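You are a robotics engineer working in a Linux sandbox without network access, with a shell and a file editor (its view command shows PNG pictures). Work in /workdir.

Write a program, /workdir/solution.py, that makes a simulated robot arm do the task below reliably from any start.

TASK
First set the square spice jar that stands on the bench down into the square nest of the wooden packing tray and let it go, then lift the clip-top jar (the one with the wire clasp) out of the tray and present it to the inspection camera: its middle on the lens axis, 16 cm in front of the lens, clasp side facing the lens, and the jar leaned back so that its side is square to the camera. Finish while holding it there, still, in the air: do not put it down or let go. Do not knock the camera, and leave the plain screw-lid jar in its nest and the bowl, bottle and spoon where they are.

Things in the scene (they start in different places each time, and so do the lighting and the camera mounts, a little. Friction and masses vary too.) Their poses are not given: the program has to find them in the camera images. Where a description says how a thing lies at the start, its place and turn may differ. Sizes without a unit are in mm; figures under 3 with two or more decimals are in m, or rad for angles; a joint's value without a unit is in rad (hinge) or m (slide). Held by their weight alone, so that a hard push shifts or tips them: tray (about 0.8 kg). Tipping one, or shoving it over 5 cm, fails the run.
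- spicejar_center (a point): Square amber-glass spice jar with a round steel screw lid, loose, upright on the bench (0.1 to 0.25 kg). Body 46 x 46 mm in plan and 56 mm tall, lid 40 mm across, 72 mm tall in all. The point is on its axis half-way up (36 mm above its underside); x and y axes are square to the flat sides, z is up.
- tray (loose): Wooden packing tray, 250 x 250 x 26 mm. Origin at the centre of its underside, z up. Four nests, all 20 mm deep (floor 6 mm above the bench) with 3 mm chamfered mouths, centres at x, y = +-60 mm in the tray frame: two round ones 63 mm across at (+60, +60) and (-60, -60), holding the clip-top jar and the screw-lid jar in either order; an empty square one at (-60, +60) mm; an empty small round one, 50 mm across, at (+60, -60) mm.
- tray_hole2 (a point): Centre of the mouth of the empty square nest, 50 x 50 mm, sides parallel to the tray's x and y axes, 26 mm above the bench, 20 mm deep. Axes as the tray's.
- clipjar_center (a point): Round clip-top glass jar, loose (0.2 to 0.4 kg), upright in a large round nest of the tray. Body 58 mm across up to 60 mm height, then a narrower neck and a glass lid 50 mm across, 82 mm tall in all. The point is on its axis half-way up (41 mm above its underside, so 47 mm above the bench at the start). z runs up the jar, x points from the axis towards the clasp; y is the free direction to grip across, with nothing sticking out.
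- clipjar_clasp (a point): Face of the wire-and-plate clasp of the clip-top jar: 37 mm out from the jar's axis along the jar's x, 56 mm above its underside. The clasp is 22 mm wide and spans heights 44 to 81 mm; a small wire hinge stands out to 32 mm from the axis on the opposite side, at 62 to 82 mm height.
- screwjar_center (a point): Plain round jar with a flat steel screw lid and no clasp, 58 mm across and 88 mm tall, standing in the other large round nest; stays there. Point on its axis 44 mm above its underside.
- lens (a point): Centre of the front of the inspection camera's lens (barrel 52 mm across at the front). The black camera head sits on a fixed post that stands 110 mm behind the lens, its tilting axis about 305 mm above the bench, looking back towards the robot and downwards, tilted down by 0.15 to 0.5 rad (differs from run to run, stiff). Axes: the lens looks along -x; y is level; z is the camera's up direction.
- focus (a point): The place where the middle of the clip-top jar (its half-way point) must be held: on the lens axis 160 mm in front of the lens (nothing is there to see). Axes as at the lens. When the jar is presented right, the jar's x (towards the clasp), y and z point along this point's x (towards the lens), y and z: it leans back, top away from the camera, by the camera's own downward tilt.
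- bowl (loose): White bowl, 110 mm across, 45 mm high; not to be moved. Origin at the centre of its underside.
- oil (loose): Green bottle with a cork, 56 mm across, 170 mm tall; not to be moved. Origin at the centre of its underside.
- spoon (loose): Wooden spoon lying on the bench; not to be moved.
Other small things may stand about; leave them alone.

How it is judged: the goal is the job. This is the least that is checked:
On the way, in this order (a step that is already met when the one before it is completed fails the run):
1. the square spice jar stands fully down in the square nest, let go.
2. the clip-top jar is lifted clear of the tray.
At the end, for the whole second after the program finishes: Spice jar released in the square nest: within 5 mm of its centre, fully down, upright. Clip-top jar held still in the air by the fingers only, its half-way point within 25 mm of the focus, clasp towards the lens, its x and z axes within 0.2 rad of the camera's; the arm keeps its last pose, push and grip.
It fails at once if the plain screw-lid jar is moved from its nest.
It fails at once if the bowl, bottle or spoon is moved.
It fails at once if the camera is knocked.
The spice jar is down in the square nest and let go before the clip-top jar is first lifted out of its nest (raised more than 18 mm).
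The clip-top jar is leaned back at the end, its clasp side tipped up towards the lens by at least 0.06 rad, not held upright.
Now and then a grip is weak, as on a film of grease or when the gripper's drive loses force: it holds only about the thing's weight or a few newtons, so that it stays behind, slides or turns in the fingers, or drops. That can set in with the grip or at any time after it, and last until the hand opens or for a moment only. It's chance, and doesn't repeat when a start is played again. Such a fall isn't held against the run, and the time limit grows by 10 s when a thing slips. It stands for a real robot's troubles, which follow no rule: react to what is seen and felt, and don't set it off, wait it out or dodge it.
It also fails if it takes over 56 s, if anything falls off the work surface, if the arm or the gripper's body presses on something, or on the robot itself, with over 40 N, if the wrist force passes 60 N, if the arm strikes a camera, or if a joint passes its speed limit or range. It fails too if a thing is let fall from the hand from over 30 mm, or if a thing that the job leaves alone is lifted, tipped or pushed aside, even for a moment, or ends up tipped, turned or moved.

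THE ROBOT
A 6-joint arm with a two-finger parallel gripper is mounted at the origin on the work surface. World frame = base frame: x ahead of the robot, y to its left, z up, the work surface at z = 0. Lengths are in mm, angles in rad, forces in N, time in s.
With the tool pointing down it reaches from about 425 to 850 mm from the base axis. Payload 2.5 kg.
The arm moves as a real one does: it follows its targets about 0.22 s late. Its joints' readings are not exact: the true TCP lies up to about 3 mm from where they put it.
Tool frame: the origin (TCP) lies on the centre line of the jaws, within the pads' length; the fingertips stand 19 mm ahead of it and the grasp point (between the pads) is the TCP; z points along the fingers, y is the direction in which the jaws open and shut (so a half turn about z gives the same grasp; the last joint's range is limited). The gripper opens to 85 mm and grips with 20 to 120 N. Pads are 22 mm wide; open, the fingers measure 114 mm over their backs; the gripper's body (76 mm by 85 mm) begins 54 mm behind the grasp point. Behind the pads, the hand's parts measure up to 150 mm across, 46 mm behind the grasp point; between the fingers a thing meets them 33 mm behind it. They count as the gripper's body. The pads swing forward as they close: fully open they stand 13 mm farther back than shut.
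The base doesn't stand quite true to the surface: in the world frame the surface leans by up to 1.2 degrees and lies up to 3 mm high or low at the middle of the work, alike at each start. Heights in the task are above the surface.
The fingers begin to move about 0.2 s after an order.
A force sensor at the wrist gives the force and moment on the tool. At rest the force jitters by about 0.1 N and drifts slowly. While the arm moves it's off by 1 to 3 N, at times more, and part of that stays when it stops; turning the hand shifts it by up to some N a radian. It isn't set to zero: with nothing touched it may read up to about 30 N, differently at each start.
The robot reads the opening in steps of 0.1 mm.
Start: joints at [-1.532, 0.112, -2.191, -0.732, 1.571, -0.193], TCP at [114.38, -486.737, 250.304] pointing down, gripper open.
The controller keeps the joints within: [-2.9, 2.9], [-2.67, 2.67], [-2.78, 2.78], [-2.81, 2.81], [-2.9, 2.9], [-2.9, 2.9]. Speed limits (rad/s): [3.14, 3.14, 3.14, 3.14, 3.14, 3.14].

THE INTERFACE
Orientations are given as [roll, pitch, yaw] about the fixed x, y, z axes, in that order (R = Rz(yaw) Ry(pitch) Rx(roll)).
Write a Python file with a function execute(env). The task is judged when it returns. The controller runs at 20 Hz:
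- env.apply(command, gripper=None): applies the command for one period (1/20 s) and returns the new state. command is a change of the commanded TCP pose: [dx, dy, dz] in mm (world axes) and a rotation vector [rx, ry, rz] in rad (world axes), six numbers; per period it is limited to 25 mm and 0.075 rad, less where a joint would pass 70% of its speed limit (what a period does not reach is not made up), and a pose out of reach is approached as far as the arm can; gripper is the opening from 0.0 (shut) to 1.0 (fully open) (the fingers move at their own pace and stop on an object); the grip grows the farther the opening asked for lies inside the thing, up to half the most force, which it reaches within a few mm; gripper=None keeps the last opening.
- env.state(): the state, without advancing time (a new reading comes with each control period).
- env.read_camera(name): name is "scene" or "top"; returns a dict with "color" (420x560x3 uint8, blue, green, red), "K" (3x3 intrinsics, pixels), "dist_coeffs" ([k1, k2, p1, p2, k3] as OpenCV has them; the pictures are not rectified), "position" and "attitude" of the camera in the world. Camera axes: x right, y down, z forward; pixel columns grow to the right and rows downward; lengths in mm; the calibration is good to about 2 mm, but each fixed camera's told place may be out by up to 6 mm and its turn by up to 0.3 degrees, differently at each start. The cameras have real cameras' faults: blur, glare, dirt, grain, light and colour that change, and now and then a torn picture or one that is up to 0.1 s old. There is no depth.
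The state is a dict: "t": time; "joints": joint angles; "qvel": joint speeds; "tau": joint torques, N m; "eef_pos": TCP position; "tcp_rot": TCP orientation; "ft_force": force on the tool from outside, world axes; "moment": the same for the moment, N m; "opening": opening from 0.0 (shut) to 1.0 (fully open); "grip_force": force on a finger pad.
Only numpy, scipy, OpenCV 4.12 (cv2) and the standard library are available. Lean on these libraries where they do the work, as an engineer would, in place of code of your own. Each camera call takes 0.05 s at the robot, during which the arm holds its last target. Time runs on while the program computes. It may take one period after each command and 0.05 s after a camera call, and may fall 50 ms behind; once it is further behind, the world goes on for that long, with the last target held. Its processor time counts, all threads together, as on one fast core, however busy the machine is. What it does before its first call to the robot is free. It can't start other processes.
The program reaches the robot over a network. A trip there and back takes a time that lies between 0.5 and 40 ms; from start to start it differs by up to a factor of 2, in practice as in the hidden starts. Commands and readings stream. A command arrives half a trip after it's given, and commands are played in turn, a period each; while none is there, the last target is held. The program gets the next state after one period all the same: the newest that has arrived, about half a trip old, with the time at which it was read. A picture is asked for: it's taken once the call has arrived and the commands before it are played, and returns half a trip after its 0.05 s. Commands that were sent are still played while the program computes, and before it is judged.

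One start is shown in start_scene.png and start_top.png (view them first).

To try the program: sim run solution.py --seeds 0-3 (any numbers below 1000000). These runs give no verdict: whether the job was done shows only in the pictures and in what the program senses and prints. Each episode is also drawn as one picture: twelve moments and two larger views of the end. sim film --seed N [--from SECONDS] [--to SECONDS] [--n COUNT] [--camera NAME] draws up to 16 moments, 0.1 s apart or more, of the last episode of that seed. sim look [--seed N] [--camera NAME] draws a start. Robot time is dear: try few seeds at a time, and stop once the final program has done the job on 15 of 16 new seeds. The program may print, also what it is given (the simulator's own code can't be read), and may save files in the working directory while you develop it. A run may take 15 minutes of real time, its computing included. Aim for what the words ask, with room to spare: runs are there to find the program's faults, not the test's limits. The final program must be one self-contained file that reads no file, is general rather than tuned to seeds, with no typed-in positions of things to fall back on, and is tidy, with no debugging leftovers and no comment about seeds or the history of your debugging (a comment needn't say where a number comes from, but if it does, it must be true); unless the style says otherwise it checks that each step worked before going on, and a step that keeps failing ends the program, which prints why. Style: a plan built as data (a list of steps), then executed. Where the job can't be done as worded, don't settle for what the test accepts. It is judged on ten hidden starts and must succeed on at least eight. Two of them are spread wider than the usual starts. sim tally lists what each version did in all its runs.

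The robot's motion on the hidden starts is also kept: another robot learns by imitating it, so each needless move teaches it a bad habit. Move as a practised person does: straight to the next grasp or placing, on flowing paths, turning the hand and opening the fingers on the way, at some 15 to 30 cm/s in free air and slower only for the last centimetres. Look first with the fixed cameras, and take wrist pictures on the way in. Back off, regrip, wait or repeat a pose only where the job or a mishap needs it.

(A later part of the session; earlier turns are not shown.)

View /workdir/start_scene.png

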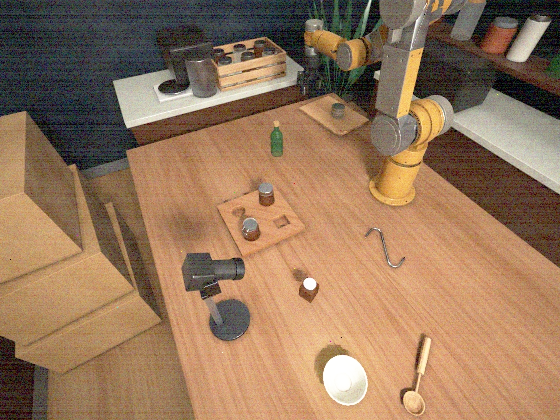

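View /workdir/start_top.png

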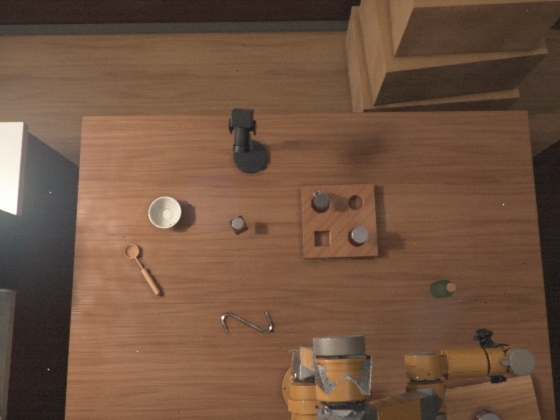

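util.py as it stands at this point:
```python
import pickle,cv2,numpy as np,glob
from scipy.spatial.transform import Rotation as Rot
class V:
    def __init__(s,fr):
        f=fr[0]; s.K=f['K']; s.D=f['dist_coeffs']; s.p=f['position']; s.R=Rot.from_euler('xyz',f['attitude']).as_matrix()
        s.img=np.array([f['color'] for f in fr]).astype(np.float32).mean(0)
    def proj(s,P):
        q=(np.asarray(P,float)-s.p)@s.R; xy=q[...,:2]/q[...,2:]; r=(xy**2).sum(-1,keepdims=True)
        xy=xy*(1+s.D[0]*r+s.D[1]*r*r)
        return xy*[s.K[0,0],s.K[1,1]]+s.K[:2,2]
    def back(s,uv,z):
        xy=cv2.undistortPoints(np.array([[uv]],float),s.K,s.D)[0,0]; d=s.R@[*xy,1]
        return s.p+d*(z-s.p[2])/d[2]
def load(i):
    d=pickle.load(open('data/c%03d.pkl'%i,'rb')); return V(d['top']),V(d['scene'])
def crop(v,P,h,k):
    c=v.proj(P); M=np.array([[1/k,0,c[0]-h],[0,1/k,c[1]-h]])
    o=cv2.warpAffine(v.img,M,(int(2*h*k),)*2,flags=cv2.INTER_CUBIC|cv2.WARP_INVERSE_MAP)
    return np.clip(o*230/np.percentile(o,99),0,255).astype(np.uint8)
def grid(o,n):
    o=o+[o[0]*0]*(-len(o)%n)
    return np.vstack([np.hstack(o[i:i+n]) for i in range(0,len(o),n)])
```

```bash
cd /workdir; cat > probe.py <<'E'
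import numpy as np, pickle
from scipy.spatial.transform import Rotation as Rot
def execute(env):
    s=env.state(); print(s)
    C={'p':s['eef_pos'].copy(),'R':Rot.from_euler('xyz',s['tcp_rot'])}
    log=[];pics=[]
    def step(p,R,g=None):
        s=env.apply(np.r_[p-C['p'],(R*C['R'].inv()).as_rotvec()],g); C['p']=p.copy();C['R']=R
        log.append((p.copy(),R.as_rotvec(),s)); return s
    def down(y): return Rot.from_euler('xyz',[np.pi,0,y])
    def go(p,y,v=250,g=None):
        p=np.array(p,float);p0=C['p'].copy();R0=C['R'];w=(down(y)*R0.inv()).as_rotvec()
        n=int(max(np.linalg.norm(p-p0)/v*1.5,np.linalg.norm(w)/0.7,0.4)*20)
        for i in range(1,n+1):
            u=i/n;u=u*u*(3-2*u); step(p0+(p-p0)*u,Rot.from_rotvec(w*u)*R0,g)
    def hold(n,g=None):
        for i in range(n): s=step(C['p'],C['R'],g)
        return s
    def snap():
        pics.append((env.state(),[env.read_camera('top') for i in range(2)],[env.read_camera('scene') for i in range(3)]))
    def touch():
        hold(8); f0=np.mean([hold(1)['ft_force'] for i in range(3)],0)
        for i in range(120):
            s=step(C['p']-[0,0,0.5],C['R'])
            if s['ft_force'][2]-f0[2]>3: break
        a=s['eef_pos'].copy(); s=hold(6); print('touch',a,s['eef_pos'],C['p'],s['ft_force']-f0)
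    snap()
    go([420,-330,260],-0.6); go([450,-50,120],0.0);hold(10);snap()
    go([450,-50,50],0,g=0.0); touch()
    go([450,-50,70],0); go([780,-120,70],0); go([780,-120,45],0); touch()
    go([780,-120,70],0); go([520,50,80],0.7,g=0.54);hold(10);snap();  go([520,250,80],-0.7,g=0.8);hold(10);snap(); go([620,380,70],0,g=0); go([620,380,45],0); touch()
    go([620,380,70],0);go([480,180,70],0);go([480,180,45],0);touch(); go([480,180,120],0,g=1); go([440,-60,160],0); go([440,-230,130],-0.3,g=.54);hold(10);snap()
    go([500,50,200],0.3); hold(10);snap()
    pickle.dump((log,pics),open('data/probe0.pkl','wb'))
E
sim run probe.py --seeds 0; cat > t2.py <<'E'
from util import *
np.set_printoptions(precision=3,suppress=True,linewidth=200)
log,pics=pickle.load(open('data/probe0.pkl','rb'))
for i,(p,r,s) in enumerate(log[:190]):
    if i%2==0: print(round(s['t'],2),p.round(1),(s['eef_pos']-p).round(2),(Rot.from_euler('xyz',s['tcp_rot'])*Rot.from_rotvec(r).inv()).as_rotvec(),s['ft_force'].round(1),s['moment'],round(s['opening'],3),s['joints'][[0,5]])
o=[]
for s,t,sc in pics:
    o+=[crop(V(t),s['eef_pos']+[0,0,150],100,2.5),crop(V(sc),s['eef_pos']+[0,0,60],62.5,4)]
cv2.imwrite('pics/a0.png',grid(o,4))
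E
python3 t2.py
```

View /workdir/pics/a0.png

```text
seed 0: ran (41.11 s)
  peaks (forces smoothed over 0.04 s; joint_speed as a share of its limit): {'wrist_N': 43.73, 'joint_speed': 0.42}
  printed:
    {'t': 0.0, 'joints': array([-1.5325267 ,  0.11656212, -2.19107173, -0.7271896 ,  1.57079962,
           -0.19250934]), 'qvel': array([ 1.03781918e-03, -5.25652987e-04, -1.92880956e-03, -6.31379645e-04,
           -1.96688535e-03, -1.39732167e-06]), 'tau': array([ 8.11888044e-02, -2.63474646e+01,  2.20136933e+01, -5.79238589e+00,
           -2.22812785e-03,  3.93803616e-03]), 'eef_pos': array([ 114.31639442, -485.4115873 ,  246.77127127]), 'tcp_rot': array([-3.1397435 ,  0.00946907, -1.34000862]), 'ft_force': array([  5.58430851,  10.62994998, -17.79858937]), 'moment': array([ 0.36254831, -0.01770056,  0.1042839 ]), 'grip_force': 0.0, 'opening': 1.0004683840749415}
    touch [450.13603528 -51.3579289   22.08629964] [450.15053325 -51.37788007  21.95943399] [450. -50.  16.] [-19.93731767   5.58417415  35.21465583]
    touch [ 780.14304866 -121.37809124   25.42781025] [ 780.95801268 -121.52620995   25.36609198] [ 780.  -120.    19.5] [-10.89371303   2.64258333  12.04518122]
    touch [620.1236227  378.69930039  17.24561606] [620.57802479 379.03793205  17.17160111] [620.  380.   11.5] [-14.51873526  -7.91706839  17.67466518]
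    touch [480.13675609 178.67730065  19.04464741] [480.18198478 178.72185916  18.90757463] [480. 180.  13.] [-23.39213952  -5.6174024   35.58147497]
seed 0 drawn, picture: /workdir/pics/film_17_0.png
1 run
0.32 [ 114.9 -485.1  246.8] [-0.53 -0.3   0.  ] [-0.     0.    -0.001] [  5.5  10.5 -17.8] [ 0.36  -0.022  0.094] 1.0 [-1.533 -0.192]
0.42 [ 119. -483.  247.] [-4.66 -2.4  -0.18] [ 0.     0.    -0.011] [  5.3  10.5 -17.8] [0.353 0.009 0.107] 1.0 [-1.533 -0.192]
0.52 [ 126.8 -479.   247.3] [-11.14  -6.1    0.17] [-0.001  0.    -0.027] [  5.2  10.7 -18.7] [0.359 0.024 0.096] 1.0 [-1.53  -0.193]
0.62 [ 138.  -473.4  247.8] [-17.8  -10.49   1.71] [-0.006 -0.    -0.043] [  4.6  10.5 -18. ] [0.359 0.015 0.102] 1.0 [-1.52  -0.194]
0.72 [ 152.  -466.2  248.4] [-24.11 -13.57   1.77] [-0.007 -0.    -0.059] [  4.4  10.2 -18.3] [0.37  0.02  0.112] 1.0 [-1.504 -0.197]
0.82 [ 168.5 -457.9  249.1] [-29.76 -16.6    1.92] [-0.008 -0.    -0.072] [  3.7  10.5 -17.3] [0.365 0.02  0.106] 1.0 [-1.481 -0.2  ]
0.92 [ 187.  -448.4  249.9] [-34.64 -19.29   1.99] [-0.008 -0.001 -0.084] [  4.8  10.  -19.1] [0.332 0.024 0.096] 1.0 [-1.452 -0.203]
1.02 [ 207.1 -438.2  250.8] [-38.75 -21.75   2.13] [-0.009 -0.001 -0.095] [  6.   10.8 -18.1] [0.345 0.013 0.103] 1.0 [-1.416 -0.207]
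1.12 [ 228.4 -427.4  251.7] [-41.98 -23.86   2.37] [-0.011 -0.002 -0.103] [  4.3  11.3 -18. ] [0.358 0.011 0.104] 1.0 [-1.376 -0.21 ]
1.22 [ 250.4 -416.2  252.7] [-44.29 -25.27   2.4 ] [-0.011 -0.003 -0.108] [  6.3  11.  -18.9] [ 0.342 -0.018  0.087] 1.0 [-1.332 -0.213]
1.32 [ 272.7 -404.9  253.6] [-45.84 -25.94   2.17] [-0.01  -0.003 -0.112] [  3.8  10.5 -18.4] [0.342 0.003 0.096] 1.0 [-1.284 -0.215]
1.42 [ 295.  -393.6  254.6] [-46.76 -25.41   1.28] [-0.008 -0.003 -0.114] [  4.4  10.8 -19.7] [0.333 0.01  0.079] 1.0 [-1.234 -0.218]
1.52 [ 316.7 -382.5  255.5] [-46.32 -25.7    2.63] [-0.011 -0.005 -0.113] [  5.7  11.7 -17.8] [ 0.314 -0.003  0.092] 1.0 [-1.183 -0.22 ]
1.62 [ 337.4 -372.   256.4] [-45.19 -24.98   2.63] [-0.01  -0.005 -0.11 ] [  4.8  11.6 -17.1] [ 0.334 -0.03   0.078] 1.0 [-1.132 -0.222]
1.72 [ 356.8 -362.1  257.3] [-43.13 -23.85   2.69] [-0.01  -0.006 -0.105] [  5.8  12.2 -18.2] [ 0.312 -0.013  0.086] 1.0 [-1.082 -0.224]
1.82 [ 374.3 -353.2  258. ] [-40.13 -22.21   2.78] [-0.009 -0.006 -0.097] [  5.   11.1 -18.8] [ 0.308 -0.036  0.074] 1.0 [-1.035 -0.227]
1.92 [ 389.6 -345.4  258.7] [-36.23 -20.07   2.88] [-0.009 -0.007 -0.088] [  6.3  10.8 -17.5] [ 0.306 -0.04   0.078] 1.0 [-0.992 -0.231]
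2.02 [ 402.3 -339.   259.2] [-31.4  -17.43   3.02] [-0.009 -0.007 -0.076] [  5.2  10.7 -17.8] [ 0.302 -0.023  0.062] 1.0 [-0.953 -0.234]
2.12 [ 411.8 -334.1  259.6] [-25.65 -14.3    3.19] [-0.009 -0.008 -0.062] [  4.5  10.5 -17.1] [ 0.283 -0.03   0.058] 1.0 [-0.919 -0.238]
2.22 [ 417.9 -331.1  259.9] [-18.98 -10.78   3.31] [-0.008 -0.008 -0.046] [  4.2  10.1 -17.8] [ 0.274 -0.043  0.058] 1.0 [-0.892 -0.241]
2.32 [ 420. -330.  260.] [-11.48  -7.05   3.34] [-0.007 -0.007 -0.028] [  5.1  11.6 -17. ] [ 0.268 -0.047  0.046] 1.0 [-0.872 -0.244]
2.42 [ 420.3 -327.6  258.8] [-5.58 -6.32  4.56] [-0.007 -0.007 -0.018] [  5.4  10.9 -18. ] [ 0.275 -0.042  0.047] 1.0 [-0.859 -0.246]
2.52 [ 421.  -320.9  255.4] [ -3.3  -10.86   7.59] [-0.007 -0.007 -0.024] [  4.9  10.1 -17.8] [ 0.242 -0.03   0.058] 1.0 [-0.852 -0.248]
2.62 [ 422.1 -310.3  250.1] [ -2.59 -17.99  11.79] [-0.007 -0.007 -0.036] [  4.9  10.1 -17.6] [ 0.251 -0.03   0.051] 1.0 [-0.845 -0.251]
2.72 [ 423.6 -296.4  243.2] [ -2.75 -25.01  14.81] [-0.006 -0.007 -0.051] [  5.2  11.4 -18.7] [ 0.235 -0.025  0.056] 1.0 [-0.834 -0.255]
2.82 [ 425.4 -279.7  234.8] [ -3.38 -31.13  17.23] [-0.005 -0.005 -0.064] [  5.1  10.5 -17.8] [ 0.24  -0.045  0.031] 1.0 [-0.819 -0.262]
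2.92 [ 427.4 -260.7  225.4] [ -3.55 -36.8   20.55] [-0.006 -0.007 -0.076] [  6.   10.4 -17.9] [ 0.238 -0.034  0.055] 1.0 [-0.798 -0.271]
3.02 [ 429.6 -240.1  215. ] [ -3.87 -41.49  23.08] [-0.006 -0.007 -0.086] [  4.3   8.3 -16.8] [ 0.236 -0.053  0.046] 1.0 [-0.773 -0.28 ]
3.12 [ 432.  -218.2  204.1] [ -3.75 -45.33  26.15] [-0.007 -0.009 -0.093] [  5.5  10.4 -18. ] [ 0.234 -0.054  0.025] 1.0 [-0.743 -0.289]
3.22 [ 434.4 -195.7  192.8] [ -3.76 -47.8   27.5 ] [-0.007 -0.01  -0.099] [  4.4   9.2 -17. ] [ 0.245 -0.036  0.027] 1.0 [-0.71  -0.299]
3.32 [ 436.8 -173.   181.5] [ -3.66 -49.21  28.19] [-0.006 -0.01  -0.102] [  5.9   8.6 -17.8] [ 0.224 -0.049  0.028] 1.0 [-0.672 -0.307]
3.42 [ 439.2 -150.7  170.4] [ -3.46 -49.47  28.33] [-0.006 -0.011 -0.102] [  3.5  10.  -17.1] [ 0.197 -0.066  0.011] 1.0 [-0.632 -0.314]
3.52 [ 441.5 -129.4  159.7] [ -3.17 -48.58  27.89] [-0.006 -0.011 -0.1  ] [  5.5  11.1 -18.8] [ 0.224 -0.058  0.023] 1.0 [-0.59 -0.32]
3.62 [ 443.6 -109.5  149.8] [ -2.81 -46.54  26.9 ] [-0.005 -0.012 -0.096] [  4.3  10.1 -19.2] [ 0.201 -0.057  0.021] 1.0 [-0.547 -0.324]
3.72 [445.5 -91.6 140.8] [ -2.39 -43.33  25.34] [-0.005 -0.012 -0.089] [  4.3  10.  -18.2] [ 0.202 -0.079  0.002] 1.0 [-0.504 -0.326]
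3.82 [447.2 -76.3 133.1] [ -1.91 -38.96  23.2 ] [-0.004 -0.012 -0.079] [  6.3  10.5 -18.1] [ 0.213 -0.096  0.002] 1.0 [-0.463 -0.328]
3.92 [448.5 -64.  127. ] [ -1.37 -33.43  20.48] [-0.004 -0.012 -0.067] [  5.1  10.8 -19.1] [ 0.243 -0.094  0.006] 1.0 [-0.426 -0.328]
4.02 [449.4 -55.2 122.6] [ -0.76 -26.73  17.16] [-0.003 -0.012 -0.053] [  4.4  11.8 -17.5] [ 0.253 -0.1   -0.007] 1.0 [-0.393 -0.328]
4.12 [449.9 -50.6 120.3] [ -0.07 -18.87  13.26] [-0.003 -0.012 -0.036] [  5.4   9.8 -18. ] [ 0.214 -0.108 -0.008] 1.0 [-0.366 -0.328]
4.22 [450. -50. 120.] [  0.37 -10.49   8.83] [-0.003 -0.011 -0.018] [  5.3  10.1 -17.5] [ 0.224 -0.106 -0.009] 1.0 [-0.346 -0.328]
4.32 [450. -50. 120.] [ 0.38 -5.42  5.98] [-0.002 -0.011 -0.007] [  4.7  10.8 -18.4] [ 0.23  -0.096 -0.011] 1.0 [-0.335 -0.328]
4.42 [450. -50. 120.] [ 0.45 -3.26  4.84] [-0.002 -0.011 -0.003] [  4.4  10.7 -18.2] [ 0.21  -0.106 -0.023] 1.0 [-0.331 -0.328]
4.52 [450. -50. 120.] [ 0.42 -2.36  4.34] [-0.002 -0.011 -0.001] [  4.8  10.2 -17.9] [ 0.216 -0.105 -0.013] 1.0 [-0.329 -0.328]
4.62 [450. -50. 120.] [ 0.32 -1.95  4.05] [-0.002 -0.01  -0.001] [  4.5  10.1 -17.9] [ 0.185 -0.094 -0.011] 1.0 [-0.328 -0.327]
4.98 [450. -50. 117.] [ 0.11 -1.43  6.62] [-0.002 -0.01  -0.   ] [  4.7  10.3 -18.1] [ 0.185 -0.094 -0.009] 1.0 [-0.327 -0.327]
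5.08 [450.  -50.   97.9] [ 0.59 -1.47 25.32] [-0.003 -0.012  0.   ] [  4.6  10.2 -17.5] [ 0.193 -0.104 -0.018] 1.0 [-0.327 -0.327]
5.18 [450.  -50.   72.1] [ 1.73 -1.71 44.37] [-0.004 -0.015  0.   ] [  4.5   9.  -17.1] [ 0.183 -0.095  0.004] 0.934 [-0.327 -0.327]
5.28 [450. -50.  53.] [ 1.89 -1.85 46.74] [-0.003 -0.014  0.   ] [  5.7   9.5 -17.6] [ 0.189 -0.123 -0.004] 0.776 [-0.327 -0.327]
5.38 [450. -50.  50.] [ 0.55 -1.49 28.42] [-0.001 -0.008  0.   ] [  4.7  10.8 -18.6] [ 0.198 -0.115 -0.011] 0.604 [-0.327 -0.327]
5.48 [450. -50.  50.] [-0.65 -1.06 13.12] [ 0.    -0.004  0.   ] [  4.4   9.8 -19. ] [ 0.178 -0.121 -0.014] 0.423 [-0.327 -0.327]
5.58 [450. -50.  50.] [-0.77 -0.98  6.57] [-0.    -0.005  0.   ] [  4.4  10.4 -18.2] [ 0.191 -0.101 -0.006] 0.236 [-0.327 -0.327]
5.68 [450. -50.  50.] [-0.17 -1.16  4.87] [-0.001 -0.008  0.   ] [  5.   10.3 -17.7] [ 0.188 -0.127 -0.017] 0.055 [-0.327 -0.327]
5.78 [450. -50.  50.] [ 0.27 -1.31  4.53] [-0.002 -0.01   0.   ] [  4.9  10.2 -17.8] [ 0.195 -0.101 -0.025] 0.0 [-0.327 -0.327]
5.88 [450. -50.  50.] [ 0.37 -1.34  4.3 ] [-0.002 -0.01   0.   ] [  4.9  10.4 -17.8] [ 0.194 -0.107 -0.008] 0.0 [-0.327 -0.327]
5.98 [450. -50.  49.] [ 0.34 -1.33  5.07] [-0.002 -0.01   0.   ] [  4.8  10.4 -17.7] [ 0.198 -0.101 -0.011] 0.0 [-0.327 -0.327]
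6.08 [450. -50.  48.] [ 0.31 -1.32  5.57] [-0.002 -0.01   0.   ] [  4.8  10.8 -18.2] [ 0.207 -0.107 -0.007] 0.0 [-0.327 -0.327]
6.18 [450. -50.  47.] [ 0.22 -1.29  5.68] [-0.002 -0.01   0.   ] [  4.8  10.5 -17.7] [ 0.194 -0.108 -0.026] 0.0 [-0.327 -0.327]
6.28 [450. -50.  46.] [ 0.15 -1.27  5.66] [-0.002 -0.01   0.   ] [  4.4  10.4 -18.1] [ 0.193 -0.117 -0.009] 0.0 [-0.327 -0.327]
6.38 [450. -50.  45.] [ 0.12 -1.25  5.64] [-0.002 -0.01   0.   ] [  4.9  10.4 -17.8] [ 0.204 -0.116 -0.022] 0.0 [-0.327 -0.327]
6.48 [450. -50.  44.] [ 0.1  -1.25  5.64] [-0.002 -0.01   0.   ] [  4.5  10.4 -17.7] [ 0.2   -0.12  -0.017] 0.0 [-0.327 -0.327]
6.58 [450. -50.  43.] [ 0.1  -1.25  5.64] [-0.002 -0.01   0.   ] [  4.6  10.4 -17.8] [ 0.211 -0.105 -0.017] 0.0 [-0.327 -0.327]
6.68 [450. -50.  42.] [ 0.11 -1.25  5.65] [-0.002 -0.01   0.   ] [  5.1  10.6 -17.7] [ 0.208 -0.106 -0.02 ] 0.0 [-0.327 -0.327]
6.78 [450. -50.  41.] [ 0.1  -1.25  5.65] [-0.002 -0.01   0.   ] [  4.4  10.4 -17.9] [ 0.184 -0.107 -0.012] 0.0 [-0.327 -0.327]
6.88 [450. -50.  40.] [ 0.11 -1.25  5.65] [-0.002 -0.01   0.   ] [  4.8  10.7 -17.6] [ 0.205 -0.108 -0.014] 0.0 [-0.327 -0.327]
6.98 [450. -50.  39.] [ 0.1  -1.25  5.65] [-0.002 -0.01   0.   ] [  4.5  10.6 -17.7] [ 0.194 -0.107 -0.007] 0.0 [-0.327 -0.327]
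7.08 [450. -50.  38.] [ 0.11 -1.26  5.65] [-0.002 -0.01  -0.   ] [  4.8  10.5 -17.9] [ 0.185 -0.1   -0.014] 0.0 [-0.327 -0.327]
7.18 [450. -50.  37.] [ 0.1  -1.25  5.65] [-0.002 -0.01  -0.   ] [  4.6  10.8 -17.6] [ 0.185 -0.117 -0.016] 0.0 [-0.327 -0.327]
7.28 [450. -50.  36.] [ 0.11 -1.25  5.65] [-0.002 -0.01  -0.   ] [  5.1  10.5 -18. ] [ 0.211 -0.109 -0.026] 0.0 [-0.327 -0.327]
7.38 [450. -50.  35.] [ 0.11 -1.25  5.66] [-0.002 -0.01  -0.   ] [  4.9  10.2 -17.8] [ 0.186 -0.116 -0.015] 0.0 [-0.327 -0.327]
7.48 [450. -50.  34.] [ 0.11 -1.25  5.66] [-0.002 -0.01  -0.   ] [  5.1  10.4 -18. ] [ 0.192 -0.119 -0.034] 0.0 [-0.327 -0.327]
7.58 [450. -50.  33.] [ 0.11 -1.25  5.65] [-0.002 -0.01  -0.   ] [  5.3  10.5 -18. ] [ 0.203 -0.122 -0.017] 0.0 [-0.327 -0.327]
7.68 [450. -50.  32.] [ 0.11 -1.25  5.66] [-0.002 -0.01  -0.   ] [  4.7  10.5 -17.8] [ 0.2   -0.108 -0.008] 0.0 [-0.327 -0.327]
7.78 [450. -50.  31.] [ 0.11 -1.25  5.66] [-0.002 -0.01  -0.   ] [  5.1  10.9 -18.2] [ 0.206 -0.125 -0.011] 0.0 [-0.327 -0.327]
7.88 [450. -50.  30.] [ 0.1  -1.25  5.66] [-0.002 -0.01  -0.   ] [  4.9  10.4 -17.5] [ 0.189 -0.116 -0.017] 0.0 [-0.327 -0.327]
7.98 [450. -50.  29.] [ 0.1  -1.25  5.66] [-0.002 -0.01  -0.   ] [  4.6  10.2 -17.9] [ 0.201 -0.111 -0.004] 0.0 [-0.327 -0.327]
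8.08 [450. -50.  28.] [ 0.11 -1.25  5.66] [-0.002 -0.01  -0.   ] [  5.   10.7 -17.7] [ 0.215 -0.117 -0.018] 0.0 [-0.327 -0.327]
8.18 [450. -50.  27.] [ 0.1  -1.25  5.65] [-0.002 -0.01  -0.   ] [  4.8  10.5 -17.7] [ 0.193 -0.116 -0.022] 0.0 [-0.327 -0.327]
8.28 [450. -50.  26.] [ 0.11 -1.25  5.66] [-0.002 -0.01  -0.   ] [  4.7  10.4 -17.7] [ 0.212 -0.11  -0.014] 0.0 [-0.327 -0.327]
8.38 [450. -50.  25.] [ 0.1  -1.26  5.66] [-0.002 -0.01  -0.   ] [  4.4  10.3 -17.5] [ 0.194 -0.098 -0.011] 0.0 [-0.327 -0.327]
8.48 [450. -50.  24.] [ 0.11 -1.25  5.66] [-0.002 -0.01  -0.   ] [  4.8  10.2 -17.5] [ 0.196 -0.107 -0.018] 0.0 [-0.327 -0.327]
8.58 [450. -50.  23.] [ 0.1  -1.25  5.66] [-0.002 -0.01  -0.   ] [  4.8  10.6 -18.1] [ 0.201 -0.114 -0.017] 0.0 [-0.327 -0.327]
8.68 [450. -50.  22.] [ 0.1  -1.26  5.66] [-0.002 -0.01  -0.   ] [  4.6  10.2 -18.1] [ 0.188 -0.101 -0.015] 0.0 [-0.327 -0.327]
8.78 [450. -50.  21.] [ 0.11 -1.25  5.66] [-0.002 -0.01  -0.   ] [  5.3  10.5 -17.9] [ 0.192 -0.11  -0.008] 0.0 [-0.327 -0.327]
8.88 [450. -50.  20.] [ 0.1  -1.25  5.66] [-0.002 -0.01  -0.   ] [  4.7  10.5 -18. ] [ 0.211 -0.099 -0.016] 0.0 [-0.327 -0.327]
8.98 [450. -50.  19.] [ 0.09 -1.3   5.66] [-0.002 -0.009 -0.   ] [  4.5  10.  -17.4] [ 0.178 -0.099 -0.018] 0.0 [-0.327 -0.327]
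9.08 [450. -50.  18.] [ 0.09 -1.3   5.66] [-0.002 -0.009  0.   ] [  4.1  10.  -17.6] [ 0.187 -0.099 -0.002] 0.0 [-0.327 -0.327]
9.18 [450. -50.  17.] [ 0.08 -1.3   5.65] [-0.002 -0.009  0.   ] [  4.7  10.2 -17.6] [ 0.194 -0.102 -0.013] 0.0 [-0.327 -0.327]
9.28 [450. -50.  16.] [ 0.14 -1.36  6.09] [-0.003 -0.01   0.   ] [-0.8 11.7 -8. ] [ 0.443  1.028 -0.023] -0.0 [-0.327 -0.327]
9.38 [450. -50.  16.] [ 0.14 -1.37  6.01] [-0.004 -0.012  0.   ] [-8.4 14.2  6.3] [ 0.928  2.63  -0.035] -0.0 [-0.327 -0.327]
9.48 [450. -50.  16.] [ 0.15 -1.38  5.98] [-0.004 -0.013  0.001] [-13.1  15.4  14.3] [ 1.22   3.558 -0.021] -0.0 [-0.326 -0.327]
9.58 [450. -50.  16.] [ 0.15 -1.38  5.96] [-0.005 -0.014  0.001] [-15.1  15.9  17.4] [ 1.328  3.944 -0.03 ] -0.0 [-0.326 -0.327]
9.68 [450.  -50.   24.4] [ 0.15 -1.38 -2.48] [-0.005 -0.014  0.001] [-15.5  16.   17.9] [ 1.358  4.05  -0.023] -0.0 [-0.326 -0.327]
9.78 [450. -50.  43.] [  0.06  -1.33 -20.73] [-0.002 -0.01   0.   ] [  5.1  11.  -18.9] [ 0.267 -0.121 -0.011] -0.0 [-0.327 -0.327]
9.88 [450.  -50.   61.6] [ -0.06  -1.39 -31.21] [-0.002 -0.007  0.   ] [  4.5  10.1 -18.9] [ 0.195 -0.127 -0.011] 0.0 [-0.327 -0.327]
9.98 [450. -50.  70.] [  0.69  -1.66 -24.39] [-0.002 -0.009  0.   ] [  3.7  11.3 -18.7] [ 0.202 -0.106 -0.008] 0.0 [-0.327 -0.327]
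```

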